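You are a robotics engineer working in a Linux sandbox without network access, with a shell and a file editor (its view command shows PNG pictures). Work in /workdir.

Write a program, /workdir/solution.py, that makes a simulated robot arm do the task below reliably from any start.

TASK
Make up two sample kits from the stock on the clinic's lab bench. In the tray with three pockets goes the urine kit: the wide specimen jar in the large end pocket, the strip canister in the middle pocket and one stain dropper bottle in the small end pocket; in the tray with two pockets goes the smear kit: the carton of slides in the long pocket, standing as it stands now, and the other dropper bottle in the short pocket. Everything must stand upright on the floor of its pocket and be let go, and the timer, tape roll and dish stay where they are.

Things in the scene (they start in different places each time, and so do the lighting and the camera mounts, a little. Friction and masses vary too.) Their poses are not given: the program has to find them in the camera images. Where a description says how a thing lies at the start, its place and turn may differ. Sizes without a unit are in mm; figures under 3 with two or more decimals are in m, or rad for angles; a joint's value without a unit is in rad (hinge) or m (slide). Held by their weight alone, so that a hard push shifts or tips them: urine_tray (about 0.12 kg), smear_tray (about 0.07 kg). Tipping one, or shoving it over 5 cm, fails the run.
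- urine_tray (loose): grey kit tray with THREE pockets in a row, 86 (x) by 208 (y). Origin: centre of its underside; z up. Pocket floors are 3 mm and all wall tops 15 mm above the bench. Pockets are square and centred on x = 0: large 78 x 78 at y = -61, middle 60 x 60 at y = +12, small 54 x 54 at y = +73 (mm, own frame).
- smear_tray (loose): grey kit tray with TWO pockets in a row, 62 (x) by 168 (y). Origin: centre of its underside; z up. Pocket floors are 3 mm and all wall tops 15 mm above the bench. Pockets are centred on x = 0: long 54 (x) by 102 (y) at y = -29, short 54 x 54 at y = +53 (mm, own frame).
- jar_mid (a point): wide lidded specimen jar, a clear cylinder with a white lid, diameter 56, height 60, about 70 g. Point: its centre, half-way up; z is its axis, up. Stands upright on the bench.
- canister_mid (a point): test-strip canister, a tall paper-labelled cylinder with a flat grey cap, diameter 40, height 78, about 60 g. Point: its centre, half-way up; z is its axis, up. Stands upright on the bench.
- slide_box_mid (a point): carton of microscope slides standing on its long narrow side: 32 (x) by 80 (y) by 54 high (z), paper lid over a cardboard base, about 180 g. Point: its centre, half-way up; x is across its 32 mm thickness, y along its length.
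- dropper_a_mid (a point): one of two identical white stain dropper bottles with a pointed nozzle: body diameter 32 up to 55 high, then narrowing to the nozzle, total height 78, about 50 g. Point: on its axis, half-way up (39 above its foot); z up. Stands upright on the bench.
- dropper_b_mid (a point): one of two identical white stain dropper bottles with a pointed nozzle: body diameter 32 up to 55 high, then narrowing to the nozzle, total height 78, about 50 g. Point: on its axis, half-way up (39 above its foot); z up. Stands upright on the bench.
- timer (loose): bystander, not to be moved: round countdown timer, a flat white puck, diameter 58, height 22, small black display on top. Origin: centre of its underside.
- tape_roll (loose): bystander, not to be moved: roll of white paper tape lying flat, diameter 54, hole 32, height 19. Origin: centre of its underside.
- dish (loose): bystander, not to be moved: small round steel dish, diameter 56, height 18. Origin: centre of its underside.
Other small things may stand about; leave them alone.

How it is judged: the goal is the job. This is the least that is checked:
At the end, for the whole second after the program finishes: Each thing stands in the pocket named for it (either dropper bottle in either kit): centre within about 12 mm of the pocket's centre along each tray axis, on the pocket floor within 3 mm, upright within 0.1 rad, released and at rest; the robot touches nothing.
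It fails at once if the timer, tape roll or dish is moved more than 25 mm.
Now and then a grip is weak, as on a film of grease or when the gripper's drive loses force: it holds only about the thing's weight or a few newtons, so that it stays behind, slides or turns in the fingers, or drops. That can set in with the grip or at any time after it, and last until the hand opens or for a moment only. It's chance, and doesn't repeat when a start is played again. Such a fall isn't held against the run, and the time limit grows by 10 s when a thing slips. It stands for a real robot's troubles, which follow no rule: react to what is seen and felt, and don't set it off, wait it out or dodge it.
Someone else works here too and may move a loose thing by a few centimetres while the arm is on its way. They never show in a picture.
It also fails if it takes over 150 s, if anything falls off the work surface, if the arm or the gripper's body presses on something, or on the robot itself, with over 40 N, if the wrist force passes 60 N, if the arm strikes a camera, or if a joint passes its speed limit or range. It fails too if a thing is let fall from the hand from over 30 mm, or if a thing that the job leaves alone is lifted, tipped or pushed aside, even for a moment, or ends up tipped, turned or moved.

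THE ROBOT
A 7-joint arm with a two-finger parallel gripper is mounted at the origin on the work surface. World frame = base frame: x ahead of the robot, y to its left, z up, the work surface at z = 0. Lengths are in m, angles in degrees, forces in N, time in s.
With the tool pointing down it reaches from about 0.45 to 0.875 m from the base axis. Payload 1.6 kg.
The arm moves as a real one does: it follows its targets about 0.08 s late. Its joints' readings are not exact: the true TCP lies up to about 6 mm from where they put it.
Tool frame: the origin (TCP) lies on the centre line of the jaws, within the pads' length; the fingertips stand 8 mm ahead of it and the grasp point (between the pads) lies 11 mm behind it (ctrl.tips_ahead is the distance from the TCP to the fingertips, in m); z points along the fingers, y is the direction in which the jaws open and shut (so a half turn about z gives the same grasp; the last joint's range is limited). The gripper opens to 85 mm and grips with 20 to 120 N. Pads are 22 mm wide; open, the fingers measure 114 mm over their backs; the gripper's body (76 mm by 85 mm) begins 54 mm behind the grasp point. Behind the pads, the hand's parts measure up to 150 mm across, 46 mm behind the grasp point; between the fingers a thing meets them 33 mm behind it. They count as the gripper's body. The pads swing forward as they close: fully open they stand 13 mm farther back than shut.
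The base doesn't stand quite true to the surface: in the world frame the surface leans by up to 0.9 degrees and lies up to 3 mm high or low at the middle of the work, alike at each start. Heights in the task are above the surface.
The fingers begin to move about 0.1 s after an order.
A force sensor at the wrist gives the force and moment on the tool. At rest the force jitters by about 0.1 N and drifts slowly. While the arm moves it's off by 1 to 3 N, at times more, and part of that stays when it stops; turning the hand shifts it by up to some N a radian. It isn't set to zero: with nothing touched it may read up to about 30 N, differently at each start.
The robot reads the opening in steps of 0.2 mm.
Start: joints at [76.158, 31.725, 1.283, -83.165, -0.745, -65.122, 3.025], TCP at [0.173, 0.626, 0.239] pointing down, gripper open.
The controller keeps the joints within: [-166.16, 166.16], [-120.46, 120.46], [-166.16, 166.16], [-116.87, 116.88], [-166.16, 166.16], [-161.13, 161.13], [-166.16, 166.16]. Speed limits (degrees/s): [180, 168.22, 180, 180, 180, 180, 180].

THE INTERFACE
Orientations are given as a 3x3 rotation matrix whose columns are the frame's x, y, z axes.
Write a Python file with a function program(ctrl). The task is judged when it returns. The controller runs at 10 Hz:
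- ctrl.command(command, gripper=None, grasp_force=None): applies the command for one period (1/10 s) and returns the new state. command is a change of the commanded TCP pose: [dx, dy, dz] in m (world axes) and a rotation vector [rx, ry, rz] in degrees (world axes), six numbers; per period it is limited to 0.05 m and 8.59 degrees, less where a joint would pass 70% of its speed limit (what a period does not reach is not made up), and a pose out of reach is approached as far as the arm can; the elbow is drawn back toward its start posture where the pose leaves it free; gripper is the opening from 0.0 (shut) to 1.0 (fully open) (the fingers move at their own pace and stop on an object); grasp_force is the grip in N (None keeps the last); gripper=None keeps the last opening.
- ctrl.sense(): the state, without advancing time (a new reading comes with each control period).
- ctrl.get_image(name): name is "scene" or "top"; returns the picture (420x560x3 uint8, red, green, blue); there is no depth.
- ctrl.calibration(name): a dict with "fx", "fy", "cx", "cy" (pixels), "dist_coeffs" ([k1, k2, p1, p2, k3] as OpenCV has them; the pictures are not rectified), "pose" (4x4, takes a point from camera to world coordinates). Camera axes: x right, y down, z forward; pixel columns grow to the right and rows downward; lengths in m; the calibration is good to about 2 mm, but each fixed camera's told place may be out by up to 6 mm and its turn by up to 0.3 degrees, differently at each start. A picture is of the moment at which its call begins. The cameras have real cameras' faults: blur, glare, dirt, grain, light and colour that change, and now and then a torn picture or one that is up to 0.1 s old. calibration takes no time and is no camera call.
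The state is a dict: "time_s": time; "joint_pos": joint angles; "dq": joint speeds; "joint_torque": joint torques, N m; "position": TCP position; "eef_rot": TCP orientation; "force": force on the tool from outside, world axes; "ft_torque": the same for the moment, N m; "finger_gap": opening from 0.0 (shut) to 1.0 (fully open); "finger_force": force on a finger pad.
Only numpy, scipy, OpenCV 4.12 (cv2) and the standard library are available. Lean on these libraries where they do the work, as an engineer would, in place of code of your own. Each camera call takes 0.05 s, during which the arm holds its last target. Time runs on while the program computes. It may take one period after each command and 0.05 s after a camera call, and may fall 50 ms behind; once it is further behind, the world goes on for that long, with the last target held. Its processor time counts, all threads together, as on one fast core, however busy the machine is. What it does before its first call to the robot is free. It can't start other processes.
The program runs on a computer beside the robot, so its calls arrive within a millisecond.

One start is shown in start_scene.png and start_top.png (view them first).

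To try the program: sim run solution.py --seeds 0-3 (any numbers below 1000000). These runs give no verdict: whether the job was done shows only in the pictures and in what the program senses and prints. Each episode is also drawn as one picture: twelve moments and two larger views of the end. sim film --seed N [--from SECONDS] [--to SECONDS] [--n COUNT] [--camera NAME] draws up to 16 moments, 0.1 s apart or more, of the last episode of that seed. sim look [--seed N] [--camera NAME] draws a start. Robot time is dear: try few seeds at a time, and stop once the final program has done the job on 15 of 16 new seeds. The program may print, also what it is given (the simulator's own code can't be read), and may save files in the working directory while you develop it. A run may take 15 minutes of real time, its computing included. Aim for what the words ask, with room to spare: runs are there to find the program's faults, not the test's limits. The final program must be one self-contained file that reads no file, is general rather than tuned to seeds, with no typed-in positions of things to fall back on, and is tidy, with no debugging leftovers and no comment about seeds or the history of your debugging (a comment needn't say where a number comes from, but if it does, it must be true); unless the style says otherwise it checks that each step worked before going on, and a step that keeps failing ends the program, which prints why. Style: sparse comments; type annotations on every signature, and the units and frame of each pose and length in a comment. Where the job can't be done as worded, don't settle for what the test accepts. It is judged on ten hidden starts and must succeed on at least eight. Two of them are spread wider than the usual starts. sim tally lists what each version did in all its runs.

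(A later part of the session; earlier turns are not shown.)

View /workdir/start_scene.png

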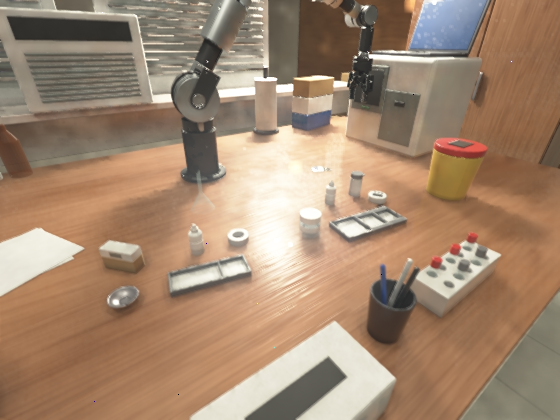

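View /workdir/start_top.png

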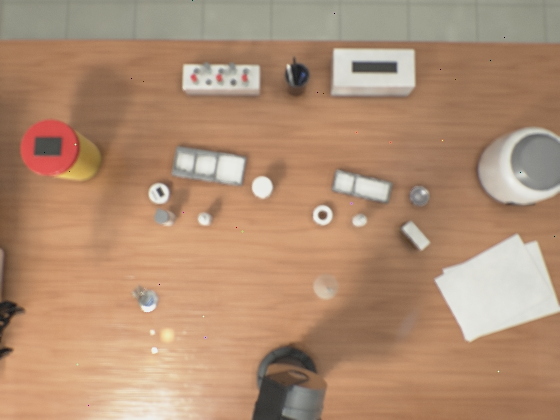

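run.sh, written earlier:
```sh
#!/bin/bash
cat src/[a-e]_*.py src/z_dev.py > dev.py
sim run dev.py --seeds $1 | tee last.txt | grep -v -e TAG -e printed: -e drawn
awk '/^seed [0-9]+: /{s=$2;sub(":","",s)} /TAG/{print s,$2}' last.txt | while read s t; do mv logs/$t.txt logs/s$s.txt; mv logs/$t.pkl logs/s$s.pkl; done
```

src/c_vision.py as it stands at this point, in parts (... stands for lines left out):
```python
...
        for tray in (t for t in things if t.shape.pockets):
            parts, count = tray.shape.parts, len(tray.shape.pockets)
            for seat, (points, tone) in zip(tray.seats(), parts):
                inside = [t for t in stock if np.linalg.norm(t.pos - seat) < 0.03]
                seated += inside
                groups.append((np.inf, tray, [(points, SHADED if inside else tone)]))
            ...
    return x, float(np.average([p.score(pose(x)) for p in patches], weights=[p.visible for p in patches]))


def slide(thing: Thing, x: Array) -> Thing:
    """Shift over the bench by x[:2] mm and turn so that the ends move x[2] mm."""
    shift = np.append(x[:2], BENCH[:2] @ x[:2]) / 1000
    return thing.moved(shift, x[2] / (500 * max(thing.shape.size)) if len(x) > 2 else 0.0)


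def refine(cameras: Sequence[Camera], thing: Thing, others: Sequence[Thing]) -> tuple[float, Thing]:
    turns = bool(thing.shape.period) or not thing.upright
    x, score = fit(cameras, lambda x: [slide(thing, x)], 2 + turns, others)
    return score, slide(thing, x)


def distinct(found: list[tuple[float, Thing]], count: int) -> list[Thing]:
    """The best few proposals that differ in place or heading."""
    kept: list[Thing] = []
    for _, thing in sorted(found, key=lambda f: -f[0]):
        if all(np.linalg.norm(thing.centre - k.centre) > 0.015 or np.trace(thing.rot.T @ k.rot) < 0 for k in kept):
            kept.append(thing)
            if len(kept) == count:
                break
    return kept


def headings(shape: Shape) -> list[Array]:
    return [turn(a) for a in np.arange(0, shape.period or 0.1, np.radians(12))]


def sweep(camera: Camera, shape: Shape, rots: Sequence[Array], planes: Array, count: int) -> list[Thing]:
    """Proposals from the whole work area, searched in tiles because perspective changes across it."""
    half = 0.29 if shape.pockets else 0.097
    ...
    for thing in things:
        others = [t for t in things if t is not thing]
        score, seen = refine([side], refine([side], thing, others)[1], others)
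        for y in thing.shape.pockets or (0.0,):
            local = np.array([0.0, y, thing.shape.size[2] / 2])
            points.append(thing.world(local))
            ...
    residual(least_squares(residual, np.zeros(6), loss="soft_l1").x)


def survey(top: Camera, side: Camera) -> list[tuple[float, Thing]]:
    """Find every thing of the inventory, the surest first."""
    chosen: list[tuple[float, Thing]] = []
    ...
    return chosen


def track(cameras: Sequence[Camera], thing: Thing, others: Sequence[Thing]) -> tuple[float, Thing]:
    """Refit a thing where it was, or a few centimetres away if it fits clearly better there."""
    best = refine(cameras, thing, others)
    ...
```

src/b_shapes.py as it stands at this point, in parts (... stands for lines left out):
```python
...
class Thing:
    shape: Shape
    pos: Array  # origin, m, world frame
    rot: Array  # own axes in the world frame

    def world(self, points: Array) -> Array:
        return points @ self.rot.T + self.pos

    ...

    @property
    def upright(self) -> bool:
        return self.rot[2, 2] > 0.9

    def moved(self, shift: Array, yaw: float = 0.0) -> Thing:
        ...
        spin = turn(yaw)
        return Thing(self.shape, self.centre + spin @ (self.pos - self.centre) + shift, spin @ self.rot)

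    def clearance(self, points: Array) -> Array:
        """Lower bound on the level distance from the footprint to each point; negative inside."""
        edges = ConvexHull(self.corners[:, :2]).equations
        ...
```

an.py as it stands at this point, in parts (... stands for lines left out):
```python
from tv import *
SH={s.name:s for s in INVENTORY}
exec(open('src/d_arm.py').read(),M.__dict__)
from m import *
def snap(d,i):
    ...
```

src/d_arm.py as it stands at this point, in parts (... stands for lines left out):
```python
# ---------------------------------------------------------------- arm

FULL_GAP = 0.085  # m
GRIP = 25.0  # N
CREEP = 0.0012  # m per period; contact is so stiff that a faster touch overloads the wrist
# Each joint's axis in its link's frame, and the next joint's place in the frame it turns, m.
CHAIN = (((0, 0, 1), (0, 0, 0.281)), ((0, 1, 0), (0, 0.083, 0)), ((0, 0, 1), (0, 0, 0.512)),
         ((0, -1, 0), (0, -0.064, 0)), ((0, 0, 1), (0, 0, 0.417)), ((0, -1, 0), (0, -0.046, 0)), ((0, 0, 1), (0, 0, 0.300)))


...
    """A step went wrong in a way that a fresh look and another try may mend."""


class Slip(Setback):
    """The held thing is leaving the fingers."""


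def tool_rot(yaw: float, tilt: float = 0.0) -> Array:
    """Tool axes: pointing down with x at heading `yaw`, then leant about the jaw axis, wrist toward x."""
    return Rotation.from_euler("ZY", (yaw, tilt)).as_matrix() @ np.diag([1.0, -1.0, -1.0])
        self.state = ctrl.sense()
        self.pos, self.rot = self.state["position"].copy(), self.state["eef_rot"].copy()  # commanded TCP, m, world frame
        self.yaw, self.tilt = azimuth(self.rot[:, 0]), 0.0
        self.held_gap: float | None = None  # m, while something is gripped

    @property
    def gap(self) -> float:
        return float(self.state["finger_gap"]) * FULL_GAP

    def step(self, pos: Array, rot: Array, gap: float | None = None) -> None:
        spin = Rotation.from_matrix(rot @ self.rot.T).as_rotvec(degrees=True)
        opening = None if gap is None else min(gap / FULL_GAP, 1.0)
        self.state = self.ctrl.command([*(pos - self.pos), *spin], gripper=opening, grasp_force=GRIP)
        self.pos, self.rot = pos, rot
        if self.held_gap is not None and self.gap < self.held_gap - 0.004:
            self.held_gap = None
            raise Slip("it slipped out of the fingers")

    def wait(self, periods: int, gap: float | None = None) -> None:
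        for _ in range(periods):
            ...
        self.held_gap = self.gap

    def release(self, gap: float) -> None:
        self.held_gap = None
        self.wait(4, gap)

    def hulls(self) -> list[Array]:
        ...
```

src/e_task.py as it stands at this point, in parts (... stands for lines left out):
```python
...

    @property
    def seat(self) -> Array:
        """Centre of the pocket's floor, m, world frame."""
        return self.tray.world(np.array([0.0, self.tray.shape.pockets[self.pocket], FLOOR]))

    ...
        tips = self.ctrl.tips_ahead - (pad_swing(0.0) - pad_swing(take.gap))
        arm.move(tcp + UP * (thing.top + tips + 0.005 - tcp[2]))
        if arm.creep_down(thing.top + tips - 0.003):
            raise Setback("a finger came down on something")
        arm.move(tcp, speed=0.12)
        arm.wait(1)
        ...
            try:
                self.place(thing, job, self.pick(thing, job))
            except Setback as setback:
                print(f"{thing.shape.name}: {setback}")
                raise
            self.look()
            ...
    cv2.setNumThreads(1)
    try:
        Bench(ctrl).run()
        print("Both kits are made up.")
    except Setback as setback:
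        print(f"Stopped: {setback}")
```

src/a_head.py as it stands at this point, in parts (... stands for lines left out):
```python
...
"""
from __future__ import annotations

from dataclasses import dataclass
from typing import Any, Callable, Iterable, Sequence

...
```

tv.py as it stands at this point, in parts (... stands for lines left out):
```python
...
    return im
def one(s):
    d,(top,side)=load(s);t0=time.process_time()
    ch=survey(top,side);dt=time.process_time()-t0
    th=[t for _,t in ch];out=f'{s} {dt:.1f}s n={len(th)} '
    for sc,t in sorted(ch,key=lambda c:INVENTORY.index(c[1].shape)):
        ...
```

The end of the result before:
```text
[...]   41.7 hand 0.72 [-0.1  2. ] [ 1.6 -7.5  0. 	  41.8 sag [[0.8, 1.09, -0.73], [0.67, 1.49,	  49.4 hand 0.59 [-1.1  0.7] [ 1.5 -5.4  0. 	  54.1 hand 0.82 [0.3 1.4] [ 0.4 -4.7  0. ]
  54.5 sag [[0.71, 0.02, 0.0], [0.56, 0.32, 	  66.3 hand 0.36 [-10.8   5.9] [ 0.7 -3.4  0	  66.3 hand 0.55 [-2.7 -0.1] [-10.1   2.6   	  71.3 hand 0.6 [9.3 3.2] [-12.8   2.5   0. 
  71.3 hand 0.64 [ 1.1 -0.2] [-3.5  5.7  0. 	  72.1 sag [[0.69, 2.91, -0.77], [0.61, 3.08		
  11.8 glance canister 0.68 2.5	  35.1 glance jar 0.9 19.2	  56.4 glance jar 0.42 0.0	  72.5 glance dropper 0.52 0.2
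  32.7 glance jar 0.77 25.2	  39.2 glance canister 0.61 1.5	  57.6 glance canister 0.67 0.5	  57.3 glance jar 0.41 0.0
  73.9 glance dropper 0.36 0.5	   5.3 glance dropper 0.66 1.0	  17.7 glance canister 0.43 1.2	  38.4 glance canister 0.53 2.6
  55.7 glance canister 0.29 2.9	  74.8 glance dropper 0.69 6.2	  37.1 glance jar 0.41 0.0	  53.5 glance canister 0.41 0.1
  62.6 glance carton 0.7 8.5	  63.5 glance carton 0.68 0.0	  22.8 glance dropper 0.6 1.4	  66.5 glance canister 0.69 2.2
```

```bash
cd /workdir; export OMP_NUM_THREADS=1 OPENBLAS_NUM_THREADS=1
cat > t5.py <<'E'
from an import *
out=[]
for s in range(2,8):
    d=L(s)
    for i,sn in enumerate(d['snaps']):
        st=sn['state']
        if i==0: continue
        cs,th,sn=snap(d,i);p=st['position'];R=st['eef_rot'];gap=st['finger_gap']*.085
        held=st['finger_force']>2
        off=d['snaps'][i+1]['offset'] if i+1<len(d['snaps']) else sn['offset']
        if held:
            near=min([t for t in th if t.shape in STOCK and abs(t.shape.size[0]-gap)<.004],key=lambda t:0) 
            th=[t for t in th if t.shape not in STOCK or t.shape is not near.shape]+[Thing(near.shape,p+off-UP*max(.03,near.shape.size[2]-.038),turn(azimuth(R[:,0])-np.pi/2))]
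        for ci in (0,1):
            c=cs[ci];H=hand_parts(p+off,R,gap);tot=np.zeros(2)
            if Patch(c,H,th).visible<.25: continue
            for _ in range(2):
                x,sc=fit([c],lambda x:[slide(h,x+tot) for h in H],2,th);tot=tot+x
            if sc>.45: out.append(dict(s=s,ci=ci,sc=sc,q=st['joint_pos'],p=p,R=R,seen=p+off+np.append(tot,0)/1e3,cam=c.pos,held=held))
pickle.dump(out,open('hand.pkl','wb'))
E
python3 t5.py; cat > t6.py <<'E'
from an import *
O=pickle.load(open('hand.pkl','rb'));print(len(O),sum(o['ci']==0 for o in O))
def jac(q):
    rot,p,J=np.eye(3),np.zeros(3),[]
    for a,(ax,re) in zip(q,CHAIN):
        J.append((rot@ax,p));rot=rot@Rotation.from_rotvec(np.multiply(ax,a),degrees=True).as_matrix();p=p+rot@re
    p=p-rot[:,2]*.04
    return np.array([np.cross(a,p-o) for a,o in J]).T
def build(mode):
    A=[];b=[];k=[]
    for o in O:
        v=o['seen']+UP*.04-o['cam'];v/=np.linalg.norm(v);u=np.cross(v,UP);u/=np.linalg.norm(u);w=np.cross(u,v)
        M_=np.zeros((3,12+7+3+1));M_[:2,2*(o['s']-2):2*(o['s']-2)+2]=np.eye(2)
        if mode>0:M_[:,22]=UP
        if mode>1:M_[:,19:21]=o['R'][:,:2]
        if mode>2:M_[:,12:19]=jac(o['q'])
        for j,e in enumerate((u,w)):A.append(e@M_);b.append(e@(o['seen']-o['p'])*1e3);k.append(o['ci']*2+j)
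    A=np.array(A);b=np.array(b);k=np.array(k)
    x=np.linalg.solve(A.T@A+np.eye(23)*.1,A.T@b);r=b-A@x
    print(mode,[round(float(r[k==i].std()),2) for i in range(4)],[round(float(np.abs(r[k==i]).max()),1) for i in range(4)],x.round(1))
    return r.reshape(-1,2)
for m in range(4):r=build(m)
r=build(1)
for o,e in zip(O,r):
    if np.abs(e).max()>3:print(o['s'],o['ci'],round(o['sc'],2),o['p'].round(2),o['q'][[2,6]].round(),e.round(1),o['held'])
E
python3 t6.py
```

```text
99 34
0 [1.37, 1.04, 1.38, 2.06] [2.8, 2.0, 3.5, 6.9] [ 4.1  4.9 -1.7  1.4 -3.8  3.4 -1.4  3.9 -4.6  2.  -4.1  2.4  0.   0.
  0.   0.   0.   0.   0.   0.   0.   0.   0. ]
1 [1.37, 1.05, 1.36, 2.07] [3.0, 2.0, 3.4, 7.3] [ 3.8  5.3 -2.1  1.8 -4.1  3.8 -1.7  4.3 -5.   2.5 -4.4  2.7  0.   0.
  0.   0.   0.   0.   0.   0.   0.   0.  -0.7]
2 [1.37, 1.05, 1.34, 2.07] [3.0, 2.1, 3.5, 7.3] [ 3.7  5.4 -2.1  1.8 -4.2  3.8 -1.7  4.4 -5.   2.3 -4.5  2.9  0.   0.
  0.   0.   0.   0.   0.   0.2  0.   0.  -0.7]
3 [1.38, 1.08, 1.23, 2.03] [3.2, 2.3, 3.0, 8.0] [ 4.   4.9 -1.8  1.4 -4.   3.3 -1.4  3.9 -4.6  1.7 -4.3  2.4  1.5  4.8
  0.3 -0.9 -2.4  3.6  0.   0.2  0.   0.   2.4]
1 [1.37, 1.05, 1.36, 2.07] [3.0, 2.0, 3.4, 7.3] [ 3.8  5.3 -2.1  1.8 -4.1  3.8 -1.7  4.3 -5.   2.5 -4.4  2.7  0.   0.
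  0.   0.   0.   0.   0.   0.   0.   0.  -0.7]
3 1 0.7 [ 0.41 -0.39  0.11] [-6. 35.] [-1.9  4.3] False
3 1 0.58 [0.56 0.41 0.12] [18. 21.] [-0.2  4.4] False
3 0 0.73 [0.27 0.49 0.17] [  1. -15.] [3.  1.7] False
4 1 0.58 [ 0.65 -0.3   0.13] [  -1. -104.] [1.  7.3] True
4 0 0.77 [0.27 0.49 0.17] [  0. -16.] [3.  0.7] False
5 1 0.54 [0.37 0.41 0.12] [  3. -57.] [-0.8 -3.2] False
5 1 0.64 [0.63 0.32 0.1 ] [  3. -79.] [-2.  -3.1] True
7 1 0.55 [ 0.51 -0.41  0.11] [-1. 43.] [0.1 4.5] False
7 1 0.59 [ 0.66 -0.21  0.14] [ 2. 66.] [3.4 0.3] True
```

```bash
cd /workdir; export OMP_NUM_THREADS=1 OPENBLAS_NUM_THREADS=1
python3 - <<'E'
p='src/c_vision.py';s=open(p).read()
s=s.replace("inside = [t for t in stock if np.linalg.norm(t.pos - seat) < 0.03]","inside = [t for t in stock if np.hypot(*(t.centre - seat)[:2]) < 0.03 and t.centre[2] - seat[2] < 0.06]")
a=s.index("def slide(");b=s.index("def distinct")
s=s[:a]+'''def slide(thing: Thing, x: Array) -> Thing:
    """Apply as many as are given, all in mm: two shifts over the bench, a turn at its ends, a lift, a pitch at its ends."""
    dx, dy, swing, lift, pitch = np.append(x, np.zeros(5 - len(x))) / 1000
    half = max(thing.shape.size) / 2
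    if pitch:
        thing = thing.swung(np.cross(thing.rot[:, 2], UP) * pitch / half, thing.centre)
    return thing.moved(np.array([dx, dy, BENCH[:2] @ (dx, dy) + lift]), swing / half)


def on_tray(thing: Thing, others: Sequence[Thing]) -> bool:
    return any(t.shape.pockets and t.clearance(thing.corners).min() < 0 for t in others)


def refine(cameras: Sequence[Camera], thing: Thing, others: Sequence[Thing]) -> tuple[float, Thing]:
    if thing.upright:
        count = 3 if thing.shape.period else 2
    else:
        count = 5 if on_tray(thing, others) else 3
    x, score = fit(cameras, lambda x: [slide(thing, x)], count, others)
    return score, slide(thing, x)


'''+s[b:]
s=s.replace("np.trace(thing.rot.T @ k.rot) < 0 for","np.trace(thing.rot.T @ k.rot) < 1.5 for")
s=s.replace('''def sweep(''','''def fallen_poses(shape: Shape) -> list[Array]:
    """Orientations of a thing that has tipped over: own z level, at every heading."""
    rolls = (0, 90) if shape.period else (0,)
    return [Rotation.from_euler("ZYZ", (a, 90, roll), degrees=True).as_matrix() for roll in rolls for a in range(0, 360, 20)]


def sweep(''')
a=s.index("def survey(");b=s.index("def track(")
s=s[:a]+'''def best_fit(cameras: Sequence[Camera], guesses: Sequence[Thing], others: Sequence[Thing]) -> tuple[float, Thing | None]:
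    fits = [f for f in (refine(cameras, g, others) for g in guesses) if not any(collide(f[1], t) for t in others)]
    fits = [refine(cameras, thing, others) for _, thing in sorted(fits, key=lambda f: -f[0])[:3]]
    return max(fits, key=lambda f: f[0], default=(0.0, None))


def search_bench(cameras: Sequence[Camera], shape: Shape, rots: Sequence[Array], others: Sequence[Thing]) -> tuple[float, Thing | None]:
    return best_fit(cameras, [g for c in cameras for g in sweep(c, shape, rots, without(c, others), 4)], others)


def search_tray(cameras: Sequence[Camera], shape: Shape, tray: Thing, others: Sequence[Thing]) -> tuple[float, Thing | None]:
    """Try a grid of poses over a tray, where a pale thing has no outline for templates to match."""
    patches = [Patch(c, [tray], [t for t in others if t is not tray]) for c in cameras]
    nx, ny = np.ceil(np.array(tray.shape.size[:2]) / 0.04)
    points = tray.world(block(np.arange(-nx, nx + 1, 1.5) * 18, np.arange(-ny, ny + 1) * 20, (0,)))
    guesses = [resting(shape, rot, p).moved(UP * 0.01) for p in points for rot in fallen_poses(shape)[:9:2]]
    guesses = [g for g in guesses if not any(t.clearance(g.centre) < 0.01 for t in others if not t.shape.pockets)]
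    best = distinct([(sum(p.score([tray, g]) for p in patches), g) for g in guesses], 5)
    standing = [Thing(shape, seat, tray.rot) for seat in tray.seats()]
    return best_fit(cameras, [*standing, *best, *(g.moved(np.zeros(3), np.pi) for g in best)], others)


def survey(top: Camera, side: Camera) -> list[Thing]:
    """Find the things of the inventory, trays first, and bring the two cameras into agreement."""
    chosen: list[Thing] = []

    def wanted(shape: Shape) -> bool:
        return sum(t.shape is shape for t in chosen) < INVENTORY.count(shape)

    for shapes in (TRAYS, INVENTORY[len(TRAYS):]):
        planes = without(top, chosen)
        candidates = []
        for shape in dict.fromkeys(shapes):
            for guess in sweep(top, shape, headings(shape), planes, 4 if shape.period else 7):
                above, thing = refine([top], guess, chosen)
                candidates.append((0.6 * above + 0.4 * refine([side], thing, chosen)[0], thing))
        for score, thing in sorted(candidates, key=lambda c: -c[0]):
            if score > 0.55 and wanted(thing.shape) and all(overlap(thing, t) < 0.2 for t in chosen):
                chosen.append(thing)
        if chosen:
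            align(top, side, chosen)
        for shape in shapes:
            if wanted(shape):
                score, thing = search_bench((top, side), shape, headings(shape), chosen)
                chosen += [thing] if score > 0.45 else []
    return chosen


'''+s[b:]
s=s.replace('''        for y in thing.shape.pockets or''','''        for y in thing.shape.pockets or''')
open(p,'w').write(s)

p='src/b_shapes.py';s=open(p).read()
s=s.replace('''    def clearance(''','''    def swung(self, rotvec: Array, pivot: Array) -> Thing:
        spin = Rotation.from_rotvec(rotvec).as_matrix()
        return Thing(self.shape, pivot + spin @ (self.pos - pivot), spin @ self.rot)

    def clearance(''')
s=s.replace('''    rot: Array  # own axes in the world frame
''','''    rot: Array  # own axes in the world frame
    score: float = 0.0  # how well it fitted when last looked at
''')
s=s.replace("return self.rot[2, 2] > 0.9","return self.rot[2, 2] > 0.85")
open(p,'w').write(s)

p='src/d_arm.py';s=open(p).read()
s=s.replace('''

class Slip(Setback):
    """The held thing is leaving the fingers."""
''','')
s=s.replace('''        self.held_gap: float | None = None  # m, while something is gripped
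''','''        self.held_gap: float | None = None  # m, while something is gripped
        self.squeeze = GRIP
''')
s=s.replace('''    def step(self''','''    @property
    def weak(self) -> bool:
        return self.state["finger_force"] < GRIP / 2

    def step(self''')
s=s.replace("grasp_force=GRIP)","grasp_force=self.squeeze)")
s=s.replace('''        if self.held_gap is not None and self.gap < self.held_gap - 0.004:
            self.held_gap = None
            raise Slip("it slipped out of the fingers")
''','''        if self.held_gap is None:
            return
        if self.gap < self.held_gap - 0.004:
            self.held_gap = None
            raise Setback("it slipped in the fingers")
        if self.weak:
            note("weak", round(self.state["finger_force"], 1), self.squeeze) if self.squeeze == GRIP else None
            self.squeeze = 4 * GRIP
''')
s=s.replace('''        self.held_gap = None
        self.wait(4, gap)
''','''        note("release", round(self.state["finger_force"], 1), self.squeeze, round(self.gap * 1000, 1))
        self.held_gap, self.squeeze = None, GRIP
        self.wait(3 + int((gap - self.gap) / 0.015), gap)
''')
open(p,'w').write(s)
E
cat > src/e_task.py <<'E'
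# ---------------------------------------------------------------- planning

KITS = ((JAR, URINE_TRAY, 0), (CANISTER, URINE_TRAY, 1), (DROPPER, URINE_TRAY, 2),
        (CARTON, SMEAR_TRAY, 0), (DROPPER, SMEAR_TRAY, 1))
GRIP_DEPTH = 0.038  # how far a thing may reach behind the TCP and still miss the finger links, m
TWIST = np.radians([-140, 115])  # range of tool heading less azimuth that the last joint allows


@dataclass(eq=False)
class Job:
    shape: Shape
    tray: Thing
    pocket: int
    filled: Thing | None = None

    @property
    def seat(self) -> Array:
        """Centre of the pocket's floor, m, world frame."""
        return self.tray.seats()[self.pocket]

    def holds(self, thing: Thing) -> bool:
        offset = (thing.pos - self.seat) @ self.tray.rot
        in_line = not thing.shape.period or abs(thing.rot[:, 0] @ self.tray.rot[:, 0]) > 0.97
        return thing.upright and in_line and np.abs(offset[:2]).max() < 0.0095


@dataclass
class Grasp:
    tcp: Array  # m, world frame
    yaw: float  # as in tool_rot, rad
    tilt: float
    width: float  # the thing's, along the jaw axis, m
    gap: float  # finger opening, m
    merit: float = 0.0


def hand_points(gap: float) -> Array:
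    """Corner points of the gripper, m, tool frame."""
    return np.vstack([part.corners for part in hand_parts(np.zeros(3), np.eye(3), gap)])


def reachable(grasp: Grasp) -> bool:
    """Whether the joints allow the pose, with the wrist over the work area and away from its singularity."""
    if not TWIST[0] + abs(grasp.tilt) / 2 < grasp.yaw - azimuth(grasp.tcp) < TWIST[1] - abs(grasp.tilt) / 2:
        return False
    wrist = grasp.tcp - tool_rot(grasp.yaw, grasp.tilt)[:, 2] * WRIST_LENGTH
    radius = np.hypot(*wrist[:2])
    return not grasp.tilt or (max(0.52, np.hypot(*grasp.tcp[:2])) < radius < 0.84 and wrist[0] < 0.76 and abs(wrist[1]) < 0.48)


def grasps(thing: Thing, yaws: Iterable[float], tilt: float, spare: float, obstacles: Sequence[Thing], eye: Array) -> list[Grasp]:
    """Reachable grasps that open `spare` m wider than the thing, rated by their room and by the view from `eye`."""
    corners, near = thing.corners, [t for t in obstacles if np.linalg.norm(t.centre - thing.centre) < 0.3]
    options = []
    for yaw in yaws:
        rot = tool_rot(yaw, tilt)
        tcp = thing.centre - rot[:, 2] * max(0.0, np.max((thing.centre - corners) @ rot[:, 2]) - GRIP_DEPTH)
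        tcp[2] = max(tcp[2], corners[:, 2].min() + (0.03 if thing.upright else 0.018))
        width = float(np.ptp(corners @ rot[:, 1]))
        options.append(Grasp(tcp, yaw, tilt, width, min(width + spare, FULL_GAP)))
    options = [g for g in options if reachable(g)]
    if not options:
        return []
    local = hand_points(options[0].gap)
    points = np.array([local @ tool_rot(g.yaw, tilt).T + g.tcp for g in options])
    rooms = np.full(len(options), 0.03)
    for other in near:
        rooms = np.minimum(rooms, np.where(points[..., 2] < other.top + 0.004, other.clearance(points), 1.0).min(axis=1))
    for grasp, room in zip(options, rooms):
        in_view = 0.003 * abs(np.cos(grasp.yaw - azimuth(grasp.tcp - eye)))  # fingers beside the thing, not before it
        grasp.merit = min(room, spare / 2 + 0.004) + 0.2 * room + in_view
    return options


def jaw_headings(thing: Thing) -> Array:
    """Tool headings at which the jaws meet a thing squarely."""
    if thing.upright and not thing.shape.period:
        return np.radians(np.arange(-180, 180, 10))
    return azimuth(thing.rot[:, 1 if thing.upright else 2]) + np.pi * np.arange(-1, 2)


def free_spots(near: Array, obstacles: Sequence[Thing]) -> Array:
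    """Points of bare bench with room for the hand, the best first; m, world frame."""
    spots = np.array([on_bench(turn(a) @ (r, 0, 0)) for r in np.arange(0.48, 0.7, 0.02) for a in np.arange(-0.65, 0.66, 0.04)])
    room = np.min([t.clearance(spots) for t in obstacles], axis=0)
    return spots[np.argsort(np.linalg.norm(spots - on_bench(near), axis=1) + 20 * np.maximum(0.08 - room, 0))]


def plan_fill(thing: Thing, job: Job, others: Sequence[Thing], eye: Array, yaw: float) -> tuple[float, Grasp, Grasp]:
    """The merit and the best pair of grasps for taking an upright thing and setting it in a pocket."""
    seated = Thing(thing.shape, job.seat, job.tray.rot)
    takes = [g for spare in (0.032, 0.024, 0.016) for g in grasps(thing, jaw_headings(thing), 0.0, spare, others, eye)]
    leaves = grasps(seated, jaw_headings(seated), 0.0, 0.016, [t for t in others if t is not job.tray], eye)
    blocked = any(collide(seated, t) for t in others)
    return max(((min(a.merit, b.merit + 0.006) + 0.3 * (a.merit + b.merit) - 0.002 * abs(a.yaw - b.yaw)
                 - 0.0005 * abs(a.yaw - yaw) - blocked, a, b) for a in takes for b in leaves), key=lambda p: p[0])


def plan_righting(thing: Thing, others: Sequence[Thing], eye: Array) -> tuple[Grasp, Grasp, Thing]:
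    """Two grasps and a goal pose for a fallen thing.

    It is taken with the hand leaning over its head and stood up with the hand leaning the other way.
    Where that can't be done, it is taken from above and laid down where it can.
    """
    def leaning(thing: Thing, yaws: Iterable[float], tilt_of: Callable[[float], float], spare: float) -> list[Grasp]:
        return [g for yaw in yaws for g in grasps(thing, [yaw], tilt_of(yaw), spare, others, eye) if g.merit > 0.006]

    def over_head(thing: Thing) -> list[Grasp]:
        return leaning(thing, jaw_headings(thing), lambda yaw: np.pi / 4 * np.sign(np.cos(yaw - azimuth(thing.rot[:, 2]))), 0.032)

    direct = [] if on_tray(thing, others) else over_head(thing)
    takes = direct or grasps(thing, jaw_headings(thing), 0.0, 0.026, others, eye)
    take = max(takes, key=lambda g: g.merit)
    level = slide(thing, np.array([0, 0, 0, 0, -np.arcsin(thing.rot[2, 2]) * 500 * max(thing.shape.size)]))
    for spot in free_spots(thing.centre, others)[:40]:
        options = []
        for yaw in np.radians(np.arange(-180, 180, 20)):
            goal = level.moved(np.zeros(3), yaw - take.yaw)
            if direct:
                goal = goal.swung(np.cross(goal.rot[:, 2], UP) * np.pi / 2, goal.centre)
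            goal = resting(thing.shape, goal.rot, spot)
            if direct or over_head(goal):
                options += [(g, goal) for g in leaning(goal, [yaw], lambda _: -take.tilt, 0.03)]
        if options:
            return take, *max(options, key=lambda o: o[0].merit - 0.004 * abs(o[0].yaw - take.yaw))
    raise Setback("there is no room to stand it up")


# ---------------------------------------------------------------- task

HOVER, TRAVEL = 0.11, 0.125  # TCP above the bench with the hand empty, m
PARK = np.array([0.27, 0.49, 0.17])  # TCP clear of both cameras' views of the work, m, world frame
MAX_SETBACKS = 4  # for any one thing


class Worker:
    def __init__(self, ctrl: Any) -> None:
        self.ctrl, self.arm = ctrl, Arm(ctrl)
        self.top = Camera("top", ctrl.calibration("top"), 1.1)
        self.side = Camera("scene", ctrl.calibration("scene"), 0.8)
        self.cameras = (self.top, self.side)
        self.things: list[Thing] = []
        self.jobs: list[Job] = []
        self.setbacks: Counter[Thing] = Counter()
        self.in_hand: Thing | None = None  # the held thing in the tool frame
        self.offset = np.zeros(3)  # the TCP as the cameras see it less the arm's reading, m, world frame
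        self.sightings = [(*row, 0.0) for row in np.eye(2) / 0.006]  # weighted equations for the offset's x and y

    # -- seeing

    def snap(self) -> None:
        self.arm.settle()
        frames = [[self.ctrl.get_image(c.name) for c in self.cameras] for _ in range(3)]
        for camera, pictures in zip(self.cameras, zip(*frames)):
            camera.load(pictures, self.arm.hulls())

    def besides(self, thing: Thing | None) -> list[Thing]:
        return [t for t in self.things if t is not thing]

    def hand(self, offset: Array) -> list[Thing]:
        return hand_parts(self.arm.state["position"] + offset, self.arm.state["eef_rot"], self.arm.gap)

    def held_pose(self, offset: Array) -> Thing:
        rot = self.arm.state["eef_rot"]
        return Thing(self.in_hand.shape, self.arm.state["position"] + offset + rot @ self.in_hand.pos, rot @ self.in_hand.rot)

    def sight_hand(self, camera: Camera, held: Thing | None = None) -> Array:
        """Fit the gripper in one picture and improve the offset; return the offset that suits this picture."""
        offset = self.offset
        for _ in range(3):
            hand = self.hand(offset)
            others = self.besides(held) + ([self.held_pose(offset)] if held else [])
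            x, score = fit([camera], lambda x: [slide(part, x) for part in hand], 2, others)
            offset = offset + np.append(x, 0.0) / 1000
            if np.linalg.norm(x) < 2:
                break
        note("hand", camera.name, round(score, 2), (offset * 1000).round(1)[:2], "was", (self.offset * 1000).round(1)[:2])
        if score < 0.4 or np.linalg.norm(offset) > 0.02:
            return self.offset
        ray = self.arm.state["position"] - camera.pos
        across = np.cross(ray, UP)
        for direction, noise in ((across, 0.0015), (np.cross(across, ray), 0.0025)):
            row = direction / np.linalg.norm(direction) / noise
            self.sightings.append((*row[:2], row @ offset))
        equations = np.array(self.sightings)
        self.offset = np.append(np.linalg.lstsq(equations[:, :2], equations[:, 2], rcond=None)[0], 0.0)
        return offset

    def take_stock(self) -> None:
        for _ in range(3):
            self.snap()
            self.things = survey(self.top, self.side)
            shapes = [t.shape for t in self.things]
            missing = {s.name for s in TRAYS + STOCK if shapes.count(s) < INVENTORY.count(s)}
            if not missing:
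                self.jobs = [Job(shape, self.things[shapes.index(tray)], pocket) for shape, tray, pocket in KITS]
                return
        raise Setback(f"cannot find the {', '.join(sorted(missing))}")

    def update(self, thing: Thing, seen: Thing) -> None:
        if apart(thing, seen) > 0.005:
            for rider in (job.filled for job in self.jobs if job.tray is thing and job.filled):
                rider.pos = seen.world((rider.pos - thing.pos) @ thing.rot)
                rider.rot = seen.rot @ thing.rot.T @ rider.rot
        thing.pos, thing.rot = seen.pos, seen.rot

    def look(self, dropped: Thing | None = None) -> None:
        """Park the arm, locate everything afresh and check the filled pockets."""
        arm = self.arm
        if arm.pos[2] < bench_z(arm.pos) + TRAVEL:
            arm.move(on_bench(arm.pos, TRAVEL))
        if arm.tilt:
            arm.move(arm.pos, tilt=0.0)
        arm.move(PARK, float(np.clip(arm.yaw, *(azimuth(PARK) + TWIST))), speed=0.48)
        self.snap()
        hand = self.hand(self.sight_hand(self.top))
        lost = []
        for thing in self.things:
            score, seen = track(self.cameras, thing, [t for t in self.besides(thing) if t is not dropped] + hand)
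            note("look", thing.shape.name, round(score, 2), round(apart(thing, seen) * 1000, 1))
            if score > 0.35:
                self.update(thing, seen)
            doubt = 0.8 if thing is dropped else max(0.35, thing.score - 0.25)
            if score < doubt and thing.shape in STOCK:
                lost.append(thing)
            thing.score = score
        for thing in lost:
            self.find(thing, hand)
        for job in self.jobs:
            if job.filled and not job.holds(job.filled):
                print(f"{job.shape.name}: not seen standing in its pocket")
                self.count_setback(job.filled)
                job.filled = None

    def find(self, thing: Thing, hand: list[Thing]) -> None:
        """Search the bench and the trays for a thing that may have fallen."""
        others, shape = self.besides(thing) + hand, thing.shape
        fits = [(thing.score + 0.05, thing), search_bench(self.cameras, shape, headings(shape) + fallen_poses(shape), others)]
        for tray in sorted((t for t in self.things if t.shape.pockets), key=lambda t: t.clearance(thing.centre)):
            if max(score for score, _ in fits) < 0.75 and tray.clearance(thing.centre) < 0.15:
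                fits.append(search_tray(self.cameras, shape, tray, others))
        score, seen = max(fits, key=lambda f: f[0])
        note("find", shape.name, [(round(s, 2), t and t.centre.round(3).tolist(), t and t.rot[:, 2].round(2).tolist()) for s, t in fits])
        if score < 0.3:
            raise Setback(f"cannot find the {shape.name} any more")
        thing.pos, thing.rot, thing.score = seen.pos, seen.rot, score

    def check_target(self, thing: Thing) -> None:
        """From above a thing, make sure that it and its neighbours are still where the plan has them."""
        self.snap()
        self.sight_hand(self.top)
        hand = self.hand(self.sight_hand(self.side))
        for other in self.things:
            if other.clearance(thing.centre) < 0.09:
                score, seen = track(self.cameras, other, self.besides(other) + hand)
                note("glance", other.shape.name, round(score, 2), round(apart(other, seen) * 1000, 1))
                if apart(other, seen) > 0.011 and score > (0.8 if self.setbacks[thing] else 0.5):
                    raise Setback(f"the {other.shape.name} seems to have been moved")
                if other is thing and score < 0.5 and not self.setbacks[thing]:
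                    raise Setback("it is hidden from here, so it needs a second look")

    def check_load(self, held: Thing, tray: Thing | None) -> bool:
        """Follow the tray, and any sliding or swinging of the held thing; say whether the thing was seen."""
        self.snap()
        offset = self.sight_hand(self.side, held)
        hand, expected = self.hand(offset), self.held_pose(offset)
        tcp, rot = self.arm.state["position"] + offset, self.arm.state["eef_rot"]
        if tray:
            score, seen = track(self.cameras, tray, [t for t in self.besides(held) if t is not tray] + hand + [expected])
            note("glance", tray.shape.name, round(score, 2), round(apart(tray, seen) * 1000, 1))
            if score > 0.55 and apart(tray, seen) > 0.005:
                self.update(tray, seen)

        def sagged(x: Array) -> Thing:
            """Slid down by x[0] mm and swung about the jaw axis so that its foot moves about x[1] mm."""
            return expected.moved(-UP * x[0] / 1000).swung(rot[:, 1] * x[1] / 40, tcp)

        fits = []
        for start in np.array([(0.0, 0.0), (9, 0), (18, 0), (27, 0), (0, 16), (0, -16), (12, 20), (12, -20)]):
            x, score = fit([self.side], lambda x: [sagged(x + start)], 2, self.besides(held) + hand)
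            fits.append((score - 0.08 * start.any(), *(x + start)))
            if fits[0][0] > 0.65 and np.abs(fits[0][1:]).max() < 5:
                break
        score, *x = max(fits)
        note("sag", np.round(sorted(fits)[::-1][:2], 2).tolist())
        if score > 0.45:
            actual = sagged(np.where(np.abs(x) > (5, 8), x, 0.0))
            self.in_hand = Thing(held.shape, (actual.pos - tcp) @ rot, rot.T @ actual.rot)
        return score > 0.45

    # -- acting

    def pick(self, thing: Thing, grasp: Grasp) -> None:
        arm = self.arm
        arm.move(on_bench(grasp.tcp - self.offset, HOVER), grasp.yaw, gap=grasp.gap)
        if grasp.tilt:
            arm.move(arm.pos, tilt=grasp.tilt)
        self.check_target(thing)
        tcp = grasp.tcp - self.offset
        arm.move(np.append(tcp[:2], arm.pos[2]))
        rim = thing.pos[2] + 0.056 if thing.shape is DROPPER and thing.upright else thing.top
        level = rim - (hand_points(grasp.gap) @ arm.rot.T)[:, 2].min()  # TCP height with the fingertips at the rim
        arm.move(np.append(tcp[:2], level + 0.005), speed=0.2)
        arm.wait(1)
        if arm.creep_down(level - 0.004 if thing.upright else tcp[2]) and arm.pos[2] > min(tcp[2] + 0.012, level - 0.006):
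            raise Setback("a finger came down on something")
        if thing.upright:
            arm.move(tcp, speed=0.12)
            arm.wait(1)
        rot = arm.state["eef_rot"]
        local = Thing(thing.shape, (thing.pos - arm.state["position"] - self.offset) @ rot, rot.T @ thing.rot)
        self.in_hand = local.moved(-local.centre * (0, 1, 0))  # the jaws will centre it
        arm.grip(grasp.width)

    def stance(self, spot: Array, yaw: float, standing: bool) -> tuple[Array, float, float]:
        """TCP (m, world frame), yaw and tilt that rest the held thing squarely with its underside on a spot."""
        x, _, z = self.in_hand.rot[:, 2]
        tilt = np.arctan2(-x, -z) if standing else np.arctan(z / x)
        tilt = float(np.clip(tilt, -0.9, 0.9)) if abs(tilt) > 0.03 else 0.0
        rot = tool_rot(yaw, tilt)
        under = np.append((rot @ self.in_hand.centre)[:2], (self.in_hand.corners @ rot[2]).min())
        return spot - under - self.offset, yaw, tilt

    def carry(self, thing: Thing, spot: Array, yaw: float, standing: bool) -> float:
        """Take the held thing over a spot, no higher than the way needs; return its height above the spot, m."""
        arm = self.arm
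        route = arc(thing.centre, spot, np.linspace(0, 1, 30))
        tops = [t.top - bench_z(t.pos) for t in self.besides(thing) if t.clearance(route).min() < 0.075]
        tcp, _, tilt = self.stance(spot, yaw, standing)
        height = max([0.04, *tops]) + 0.015 + (0.03 if tilt else 0.0)
        arm.move(arm.pos + UP * height, speed=0.2)
        if arm.weak:
            raise Setback("the grip is weak")
        if arm.tilt:
            arm.move(arm.pos, tilt=0.0)
        arm.move(tcp + UP * height, yaw, speed=0.28)
        if tilt:
            arm.move(arm.pos, tilt=tilt)
        return height

    def put(self, thing: Thing, grasp: Grasp, goal: Thing, job: Job | None = None) -> None:
        """Carry the held thing to a goal pose on the bench or in a job's pocket, feel it land and let go."""
        arm, tray = self.arm, job.tray if job else None
        heading = tray.rot[:, 0] if job else None

        def stance(height: float) -> tuple[Array, float, float]:
            if not job:
                return self.stance(on_bench(goal.centre, height), grasp.yaw, goal.upright)
            return self.stance(job.seat + UP * height, grasp.yaw + azimuth(heading @ tray.rot) * -1, True)

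        height = self.carry(thing, job.seat if job else on_bench(goal.centre), grasp.yaw, goal.upright)
        for last_try in (False, True):
            seen = self.check_load(thing, tray)
            if np.linalg.norm(stance(height)[0][:2] - arm.pos[:2]) > 0.004:
                tcp, yaw, tilt = stance(height)
                arm.move(np.append(tcp[:2], arm.pos[2]), yaw, tilt, speed=0.15)
            arm.move(*stance(0.017 if seen else 0.028), speed=0.15)
            arm.wait(1)
            floor = stance(0.0)[0][2]
            touched = arm.creep_down(floor - 0.005)
            note("touch", touched, round((arm.state["position"][2] - floor) * 1000, 1))
            landed = arm.state["position"][2] - floor < 0.007
            if landed or last_try:
                break
            height = 0.035
            arm.move(*stance(height), speed=0.15)
        self.let_go(thing, grasp.gap)
        if not landed:
            raise Setback("it landed too high")
        if job:
            thing.pos, thing.rot, job.filled = job.seat, tray.rot, thing
        else:
            thing.pos, thing.rot = goal.pos, goal.rot

    def let_go(self, thing: Thing, gap: float) -> None:
        where = self.held_pose(self.offset)
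        rot = thing.rot if where.upright == thing.upright else where.rot
        where = resting(thing.shape, rot, where.centre)
        thing.pos, thing.rot, thing.score, self.in_hand = where.pos, where.rot, 0.0, None
        self.arm.release(gap)

    def abandon(self, thing: Thing) -> None:
        """After a setback, set down whatever is still between the fingers."""
        arm = self.arm
        arm.held_gap = None
        arm.wait(4)
        if arm.gap > 0.003:
            spot = on_bench(self.held_pose(self.offset).centre)
            if np.linalg.norm(spot - on_bench(thing.centre)) > 0.012:
                spot = free_spots(spot, self.besides(thing))[0]
                arm.move(on_bench(arm.pos, 0.17), speed=0.15)
                arm.move(on_bench(spot - self.offset, 0.17), speed=0.15)
            arm.move(np.append(arm.pos[:2], min(arm.pos[2], spot[2] + 0.09)), speed=0.15)
            arm.wait(1)
            arm.creep_down(spot[2] - (self.in_hand.corners @ arm.rot[2]).min() - 0.003)
        self.let_go(thing, min(arm.gap + 0.024, FULL_GAP) if arm.gap > 0.003 else thing.shape.size[0] + 0.01)

    def count_setback(self, thing: Thing) -> None:
        self.setbacks[thing] += 1
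        if self.setbacks[thing] > MAX_SETBACKS:
            raise Setback(f"the {thing.shape.name} keeps going wrong")

    def next_step(self) -> tuple[Thing, Grasp, Grasp, Thing, Job | None]:
        """Fallen things come first, then whichever move has the most room."""
        loose = [t for t in self.things if t.shape in STOCK and all(j.filled is not t for j in self.jobs)]
        for thing in loose:
            if not thing.upright:
                return thing, *plan_righting(thing, self.besides(thing), self.side.pos), None
        plans = [(*plan_fill(t, j, self.besides(t), self.side.pos, self.arm.yaw), t, j)
                 for j in self.jobs for t in loose if not j.filled and t.shape is j.shape]
        _, take, leave, thing, job = max(plans, key=lambda p: p[0] - 0.01 * np.linalg.norm(p[3].pos - p[4].seat))
        return thing, take, leave, Thing(thing.shape, job.seat, job.tray.rot), job

    def run(self) -> None:
        self.take_stock()
        self.look()
        while not all(job.filled for job in self.jobs):
            thing, take, leave, goal, job = self.next_step()
            note("plan", thing.shape.name, thing.pos.round(3), [(round(np.degrees(g.yaw)), round(np.degrees(g.tilt)), round(g.gap * 1000), round(float(g.merit) * 1000)) for g in (take, leave)], goal.pos.round(3))
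            doubtful = None if job else thing
            try:
                self.pick(thing, take)
                self.put(thing, leave, goal, job)
            except Setback as setback:
                print(f"{thing.shape.name}: {setback}")
                note("SETBACK", setback)
                doubtful = thing
                if self.in_hand:
                    self.abandon(thing)
            if doubtful:
                self.count_setback(thing)
            self.look(doubtful)
            note("placed", [(j.shape.name, ((j.filled.pos - j.seat) @ j.tray.rot * 1000).round(1)[:2].tolist(), round(j.filled.score, 2)) for j in self.jobs if j.filled])


def program(ctrl: Any) -> None:
    cv2.setNumThreads(1)
    try:
        Worker(ctrl).run()
        print("Both kits are made up.")
    except Setback as setback:
        print(f"Stopped: {setback}")
E
sed -i 's/^from dataclasses/from collections import Counter\nfrom dataclasses/' src/a_head.py
sed -i 's/(0, 0, 0.300)))/(0, 0, WRIST_LENGTH)))/; s/^GRIP = 25.0  # N/WRIST_LENGTH = 0.3  # from the wrist joint to the TCP, m\nGRIP = 25.0  # N/' src/d_arm.py
sed -i 's/Bench/Worker/g' src/z_dev.py
sed -i 's/ch=survey(top,side)/ch=[(0,t) for t in survey(top,side)]/' tv.py
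python3 tv.py 0 24 | awk '{print $1,$2,$3}' | paste - - - - - -; ./run.sh 8-11; grep -e SETB -e weak -e find -e touch -e sag logs/s{8,9,10,11}.txt; tail -qn1 logs/s{8,9,10,11}.txt
```

```text
0 2.9s n=10	1 3.1s n=10	2 2.9s n=10	3 2.8s n=10	4 2.8s n=10	5 2.6s n=10
6 3.1s n=10	7 2.9s n=10	8 3.0s n=10	9 2.7s n=10	10 2.5s n=10	11 3.2s n=10
12 3.0s n=10	13 2.9s n=10	14 2.8s n=10	15 3.0s n=10	16 3.3s n=10	17 3.2s n=10
18 2.9s n=10	19 2.8s n=10	20 3.1s n=10	21 2.8s n=10	22 2.8s n=10	23 2.8s n=10
seed 8: stopped at 5.21 s: the program stopped with an error, or used up its computing time (5.21 s, 3.31 s of it while the program computed)
  peaks (forces smoothed over 0.04 s; joint_speed as a share of its limit): {'wrist_N': 1.2, 'joint_speed': 0.17}
    /workdir/dev.py:370: RuntimeWarning: invalid value encountered in scalar divide
      return thing.moved(np.array([dx, dy, BENCH[:2] @ (dx, dy) + lift]), swing / half)
    /workdir/dev.py:252: RuntimeWarning: invalid value encountered in cast
      low = np.clip(pixels.min(axis=0) - margin, 0, np.subtract(limit, 2)).astype(int)
    /workdir/dev.py:253: RuntimeWarning: invalid value encountered in cast
      high = np.clip(pixels.max(axis=0) + margin + 1, low + 2, limit).astype(int)
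    /workdir/dev.py:283: RuntimeWarning: invalid value encountered in cast
      hull = cv2.convexHull(np.round(pixels * 16).astype(np.int32))
    Traceback (most recent call last):
      File "/workdir/dev.py", line 1118, in program
        try: _prog(spy)
             ~~~~~^^^^^
      File "/workdir/dev.py", line 1088, in program
        Worker(ctrl).run()
        ~~~~~~~~~~~~~~~~^^
      File "/workdir/dev.py", line 1065, in run
        self.look()
        ~~~~~~~~~^^
      File "/workdir/dev.py", line 865, in look
        hand = self.hand(self.sight_hand(self.top))
                         ~~~~~~~~~~~~~~~^^^^^^^^^^
      File "/workdir/dev.py", line 822, in sight_hand
        x, score = fit([camera], lambda x: [slide(part, x) for part in hand], 2, others)
                   ~~~^^^^^^^^^^^^^^^^^^^^^^^^^^^^^^^^^^^^^^^^^^^^^^^^^^^^^^^^^^^^^^^^^^
      File "/workdir/dev.py", line 348, in fit
        patches = [p for p in (Patch(c, pose(x), others) for c in cameras) if p.visible > 0.15]
                              ^^^^^^^^^^^^^^^^^^^^^^^^^^^^^^^^^^^^^^^^^^^^
      File "/workdir/dev.py", line 348, in <genexpr>
        patches = [p for p in (Patch(c, pose(x), others) for c in cameras) if p.visible > 0.15]
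                               ~~~~~^^^^^^^^^^^^^^^^^^^^
      File "/workdir/dev.py", line 312, in __init__
        drawing = camera.draw(box, shown, self.others)
      File "/workdir/dev.py", line 284, in draw
        cv2.fillConvexPoly(canvas, hull, (*(200.0 * WEIGHTS * tone), 200, 200 * (thing in shown)), shift=4)
        ~~~~~~~~~~~~~~~~~~^^^^^^^^^^^^^^^^^^^^^^^^^^^^^^^^^^^^^^^^^^^^^^^^^^^^^^^^^^^^^^^^^^^^^^^^^^^^^^^^^
    cv2.error: OpenCV(4.12.0) :-1: error: (-5:Bad argument) in function 'fillConvexPoly'
    > Overload resolution failed:
    >  - Layout of the output array img is incompatible with cv::Mat
    >  - Expected Ptr<cv::UMat> for argument 'img'
    
seed 9: stopped at 4.87 s: the program stopped with an error, or used up its computing time (4.87 s, 2.97 s of it while the program computed)
  peaks (forces smoothed over 0.04 s; joint_speed as a share of its limit): {'wrist_N': 1.19, 'joint_speed': 0.17}
    /workdir/dev.py:370: RuntimeWarning: invalid value encountered in scalar divide
      return thing.moved(np.array([dx, dy, BENCH[:2] @ (dx, dy) + lift]), swing / half)
    /workdir/dev.py:252: RuntimeWarning: invalid value encountered in cast
      low = np.clip(pixels.min(axis=0) - margin, 0, np.subtract(limit, 2)).astype(int)
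    /workdir/dev.py:253: RuntimeWarning: invalid value encountered in cast
      high = np.clip(pixels.max(axis=0) + margin + 1, low + 2, limit).astype(int)
    /workdir/dev.py:283: RuntimeWarning: invalid value encountered in cast
      hull = cv2.convexHull(np.round(pixels * 16).astype(np.int32))
    Traceback (most recent call last):
      File "/workdir/dev.py", line 1118, in program
        try: _prog(spy)
             ~~~~~^^^^^
      File "/workdir/dev.py", line 1088, in program
        Worker(ctrl).run()
        ~~~~~~~~~~~~~~~~^^
      File "/workdir/dev.py", line 1065, in run
        self.look()
        ~~~~~~~~~^^
      File "/workdir/dev.py", line 865, in look
        hand = self.hand(self.sight_hand(self.top))
                         ~~~~~~~~~~~~~~~^^^^^^^^^^
      File "/workdir/dev.py", line 822, in sight_hand
        x, score = fit([camera], lambda x: [slide(part, x) for part in hand], 2, others)
                   ~~~^^^^^^^^^^^^^^^^^^^^^^^^^^^^^^^^^^^^^^^^^^^^^^^^^^^^^^^^^^^^^^^^^^
      File "/workdir/dev.py", line 348, in fit
        patches = [p for p in (Patch(c, pose(x), others) for c in cameras) if p.visible > 0.15]
                              ^^^^^^^^^^^^^^^^^^^^^^^^^^^^^^^^^^^^^^^^^^^^
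      File "/workdir/dev.py", line 348, in <genexpr>
        patches = [p for p in (Patch(c, pose(x), others) for c in cameras) if p.visible > 0.15]
                               ~~~~~^^^^^^^^^^^^^^^^^^^^
      File "/workdir/dev.py", line 312, in __init__
        drawing = camera.draw(box, shown, self.others)
      File "/workdir/dev.py", line 284, in draw
        cv2.fillConvexPoly(canvas, hull, (*(200.0 * WEIGHTS * tone), 200, 200 * (thing in shown)), shift=4)
        ~~~~~~~~~~~~~~~~~~^^^^^^^^^^^^^^^^^^^^^^^^^^^^^^^^^^^^^^^^^^^^^^^^^^^^^^^^^^^^^^^^^^^^^^^^^^^^^^^^^
    cv2.error: OpenCV(4.12.0) :-1: error: (-5:Bad argument) in function 'fillConvexPoly'
    > Overload resolution failed:
    >  - Layout of the output array img is incompatible with cv::Mat
    >  - Expected Ptr<cv::UMat> for argument 'img'
    
seed 10: stopped at 4.93 s: the program stopped with an error, or used up its computing time (4.93 s, 3.03 s of it while the program computed)
  peaks (forces smoothed over 0.04 s; joint_speed as a share of its limit): {'wrist_N': 1.19, 'joint_speed': 0.16}
    /workdir/dev.py:370: RuntimeWarning: invalid value encountered in scalar divide
      return thing.moved(np.array([dx, dy, BENCH[:2] @ (dx, dy) + lift]), swing / half)
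    /workdir/dev.py:252: RuntimeWarning: invalid value encountered in cast
      low = np.clip(pixels.min(axis=0) - margin, 0, np.subtract(limit, 2)).astype(int)
    /workdir/dev.py:253: RuntimeWarning: invalid value encountered in cast
      high = np.clip(pixels.max(axis=0) + margin + 1, low + 2, limit).astype(int)
    /workdir/dev.py:283: RuntimeWarning: invalid value encountered in cast
      hull = cv2.convexHull(np.round(pixels * 16).astype(np.int32))
    Traceback (most recent call last):
      File "/workdir/dev.py", line 1118, in program
        try: _prog(spy)
             ~~~~~^^^^^
      File "/workdir/dev.py", line 1088, in program
        Worker(ctrl).run()
        ~~~~~~~~~~~~~~~~^^
      File "/workdir/dev.py", line 1065, in run
        self.look()
        ~~~~~~~~~^^
      File "/workdir/dev.py", line 865, in look
        hand = self.hand(self.sight_hand(self.top))
                         ~~~~~~~~~~~~~~~^^^^^^^^^^
      File "/workdir/dev.py", line 822, in sight_hand
        x, score = fit([camera], lambda x: [slide(part, x) for part in hand], 2, others)
                   ~~~^^^^^^^^^^^^^^^^^^^^^^^^^^^^^^^^^^^^^^^^^^^^^^^^^^^^^^^^^^^^^^^^^^
      File "/workdir/dev.py", line 348, in fit
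        patches = [p for p in (Patch(c, pose(x), others) for c in cameras) if p.visible > 0.15]
                              ^^^^^^^^^^^^^^^^^^^^^^^^^^^^^^^^^^^^^^^^^^^^
      File "/workdir/dev.py", line 348, in <genexpr>
        patches = [p for p in (Patch(c, pose(x), others) for c in cameras) if p.visible > 0.15]
                               ~~~~~^^^^^^^^^^^^^^^^^^^^
      File "/workdir/dev.py", line 312, in __init__
        drawing = camera.draw(box, shown, self.others)
      File "/workdir/dev.py", line 284, in draw
        cv2.fillConvexPoly(canvas, hull, (*(200.0 * WEIGHTS * tone), 200, 200 * (thing in shown)), shift=4)
        ~~~~~~~~~~~~~~~~~~^^^^^^^^^^^^^^^^^^^^^^^^^^^^^^^^^^^^^^^^^^^^^^^^^^^^^^^^^^^^^^^^^^^^^^^^^^^^^^^^^
    cv2.error: OpenCV(4.12.0) :-1: error: (-5:Bad argument) in function 'fillConvexPoly'
    > Overload resolution failed:
    >  - Layout of the output array img is incompatible with cv::Mat
    >  - Expected Ptr<cv::UMat> for argument 'img'
    
seed 11: stopped at 5.23 s: the program stopped with an error, or used up its computing time (5.23 s, 3.32 s of it while the program computed)
  peaks (forces smoothed over 0.04 s; joint_speed as a share of its limit): {'wrist_N': 1.2, 'joint_speed': 0.17}
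    /workdir/dev.py:370: RuntimeWarning: invalid value encountered in scalar divide
      return thing.moved(np.array([dx, dy, BENCH[:2] @ (dx, dy) + lift]), swing / half)
    /workdir/dev.py:252: RuntimeWarning: invalid value encountered in cast
      low = np.clip(pixels.min(axis=0) - margin, 0, np.subtract(limit, 2)).astype(int)
    /workdir/dev.py:253: RuntimeWarning: invalid value encountered in cast
      high = np.clip(pixels.max(axis=0) + margin + 1, low + 2, limit).astype(int)
    /workdir/dev.py:283: RuntimeWarning: invalid value encountered in cast
      hull = cv2.convexHull(np.round(pixels * 16).astype(np.int32))
    Traceback (most recent call last):
      File "/workdir/dev.py", line 1118, in program
        try: _prog(spy)
             ~~~~~^^^^^
      File "/workdir/dev.py", line 1088, in program
        Worker(ctrl).run()
        ~~~~~~~~~~~~~~~~^^
      File "/workdir/dev.py", line 1065, in run
        self.look()
        ~~~~~~~~~^^
      File "/workdir/dev.py", line 865, in look
        hand = self.hand(self.sight_hand(self.top))
                         ~~~~~~~~~~~~~~~^^^^^^^^^^
      File "/workdir/dev.py", line 822, in sight_hand
        x, score = fit([camera], lambda x: [slide(part, x) for part in hand], 2, others)
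                   ~~~^^^^^^^^^^^^^^^^^^^^^^^^^^^^^^^^^^^^^^^^^^^^^^^^^^^^^^^^^^^^^^^^^^
      File "/workdir/dev.py", line 348, in fit
        patches = [p for p in (Patch(c, pose(x), others) for c in cameras) if p.visible > 0.15]
                              ^^^^^^^^^^^^^^^^^^^^^^^^^^^^^^^^^^^^^^^^^^^^
      File "/workdir/dev.py", line 348, in <genexpr>
        patches = [p for p in (Patch(c, pose(x), others) for c in cameras) if p.visible > 0.15]
                               ~~~~~^^^^^^^^^^^^^^^^^^^^
      File "/workdir/dev.py", line 312, in __init__
        drawing = camera.draw(box, shown, self.others)
      File "/workdir/dev.py", line 284, in draw
        cv2.fillConvexPoly(canvas, hull, (*(200.0 * WEIGHTS * tone), 200, 200 * (thing in shown)), shift=4)
        ~~~~~~~~~~~~~~~~~~^^^^^^^^^^^^^^^^^^^^^^^^^^^^^^^^^^^^^^^^^^^^^^^^^^^^^^^^^^^^^^^^^^^^^^^^^^^^^^^^^
    cv2.error: OpenCV(4.12.0) :-1: error: (-5:Bad argument) in function 'fillConvexPoly'
    > Overload resolution failed:
    >  - Layout of the output array img is incompatible with cv::Mat
    >  - Expected Ptr<cv::UMat> for argument 'img'
    
4 run
```

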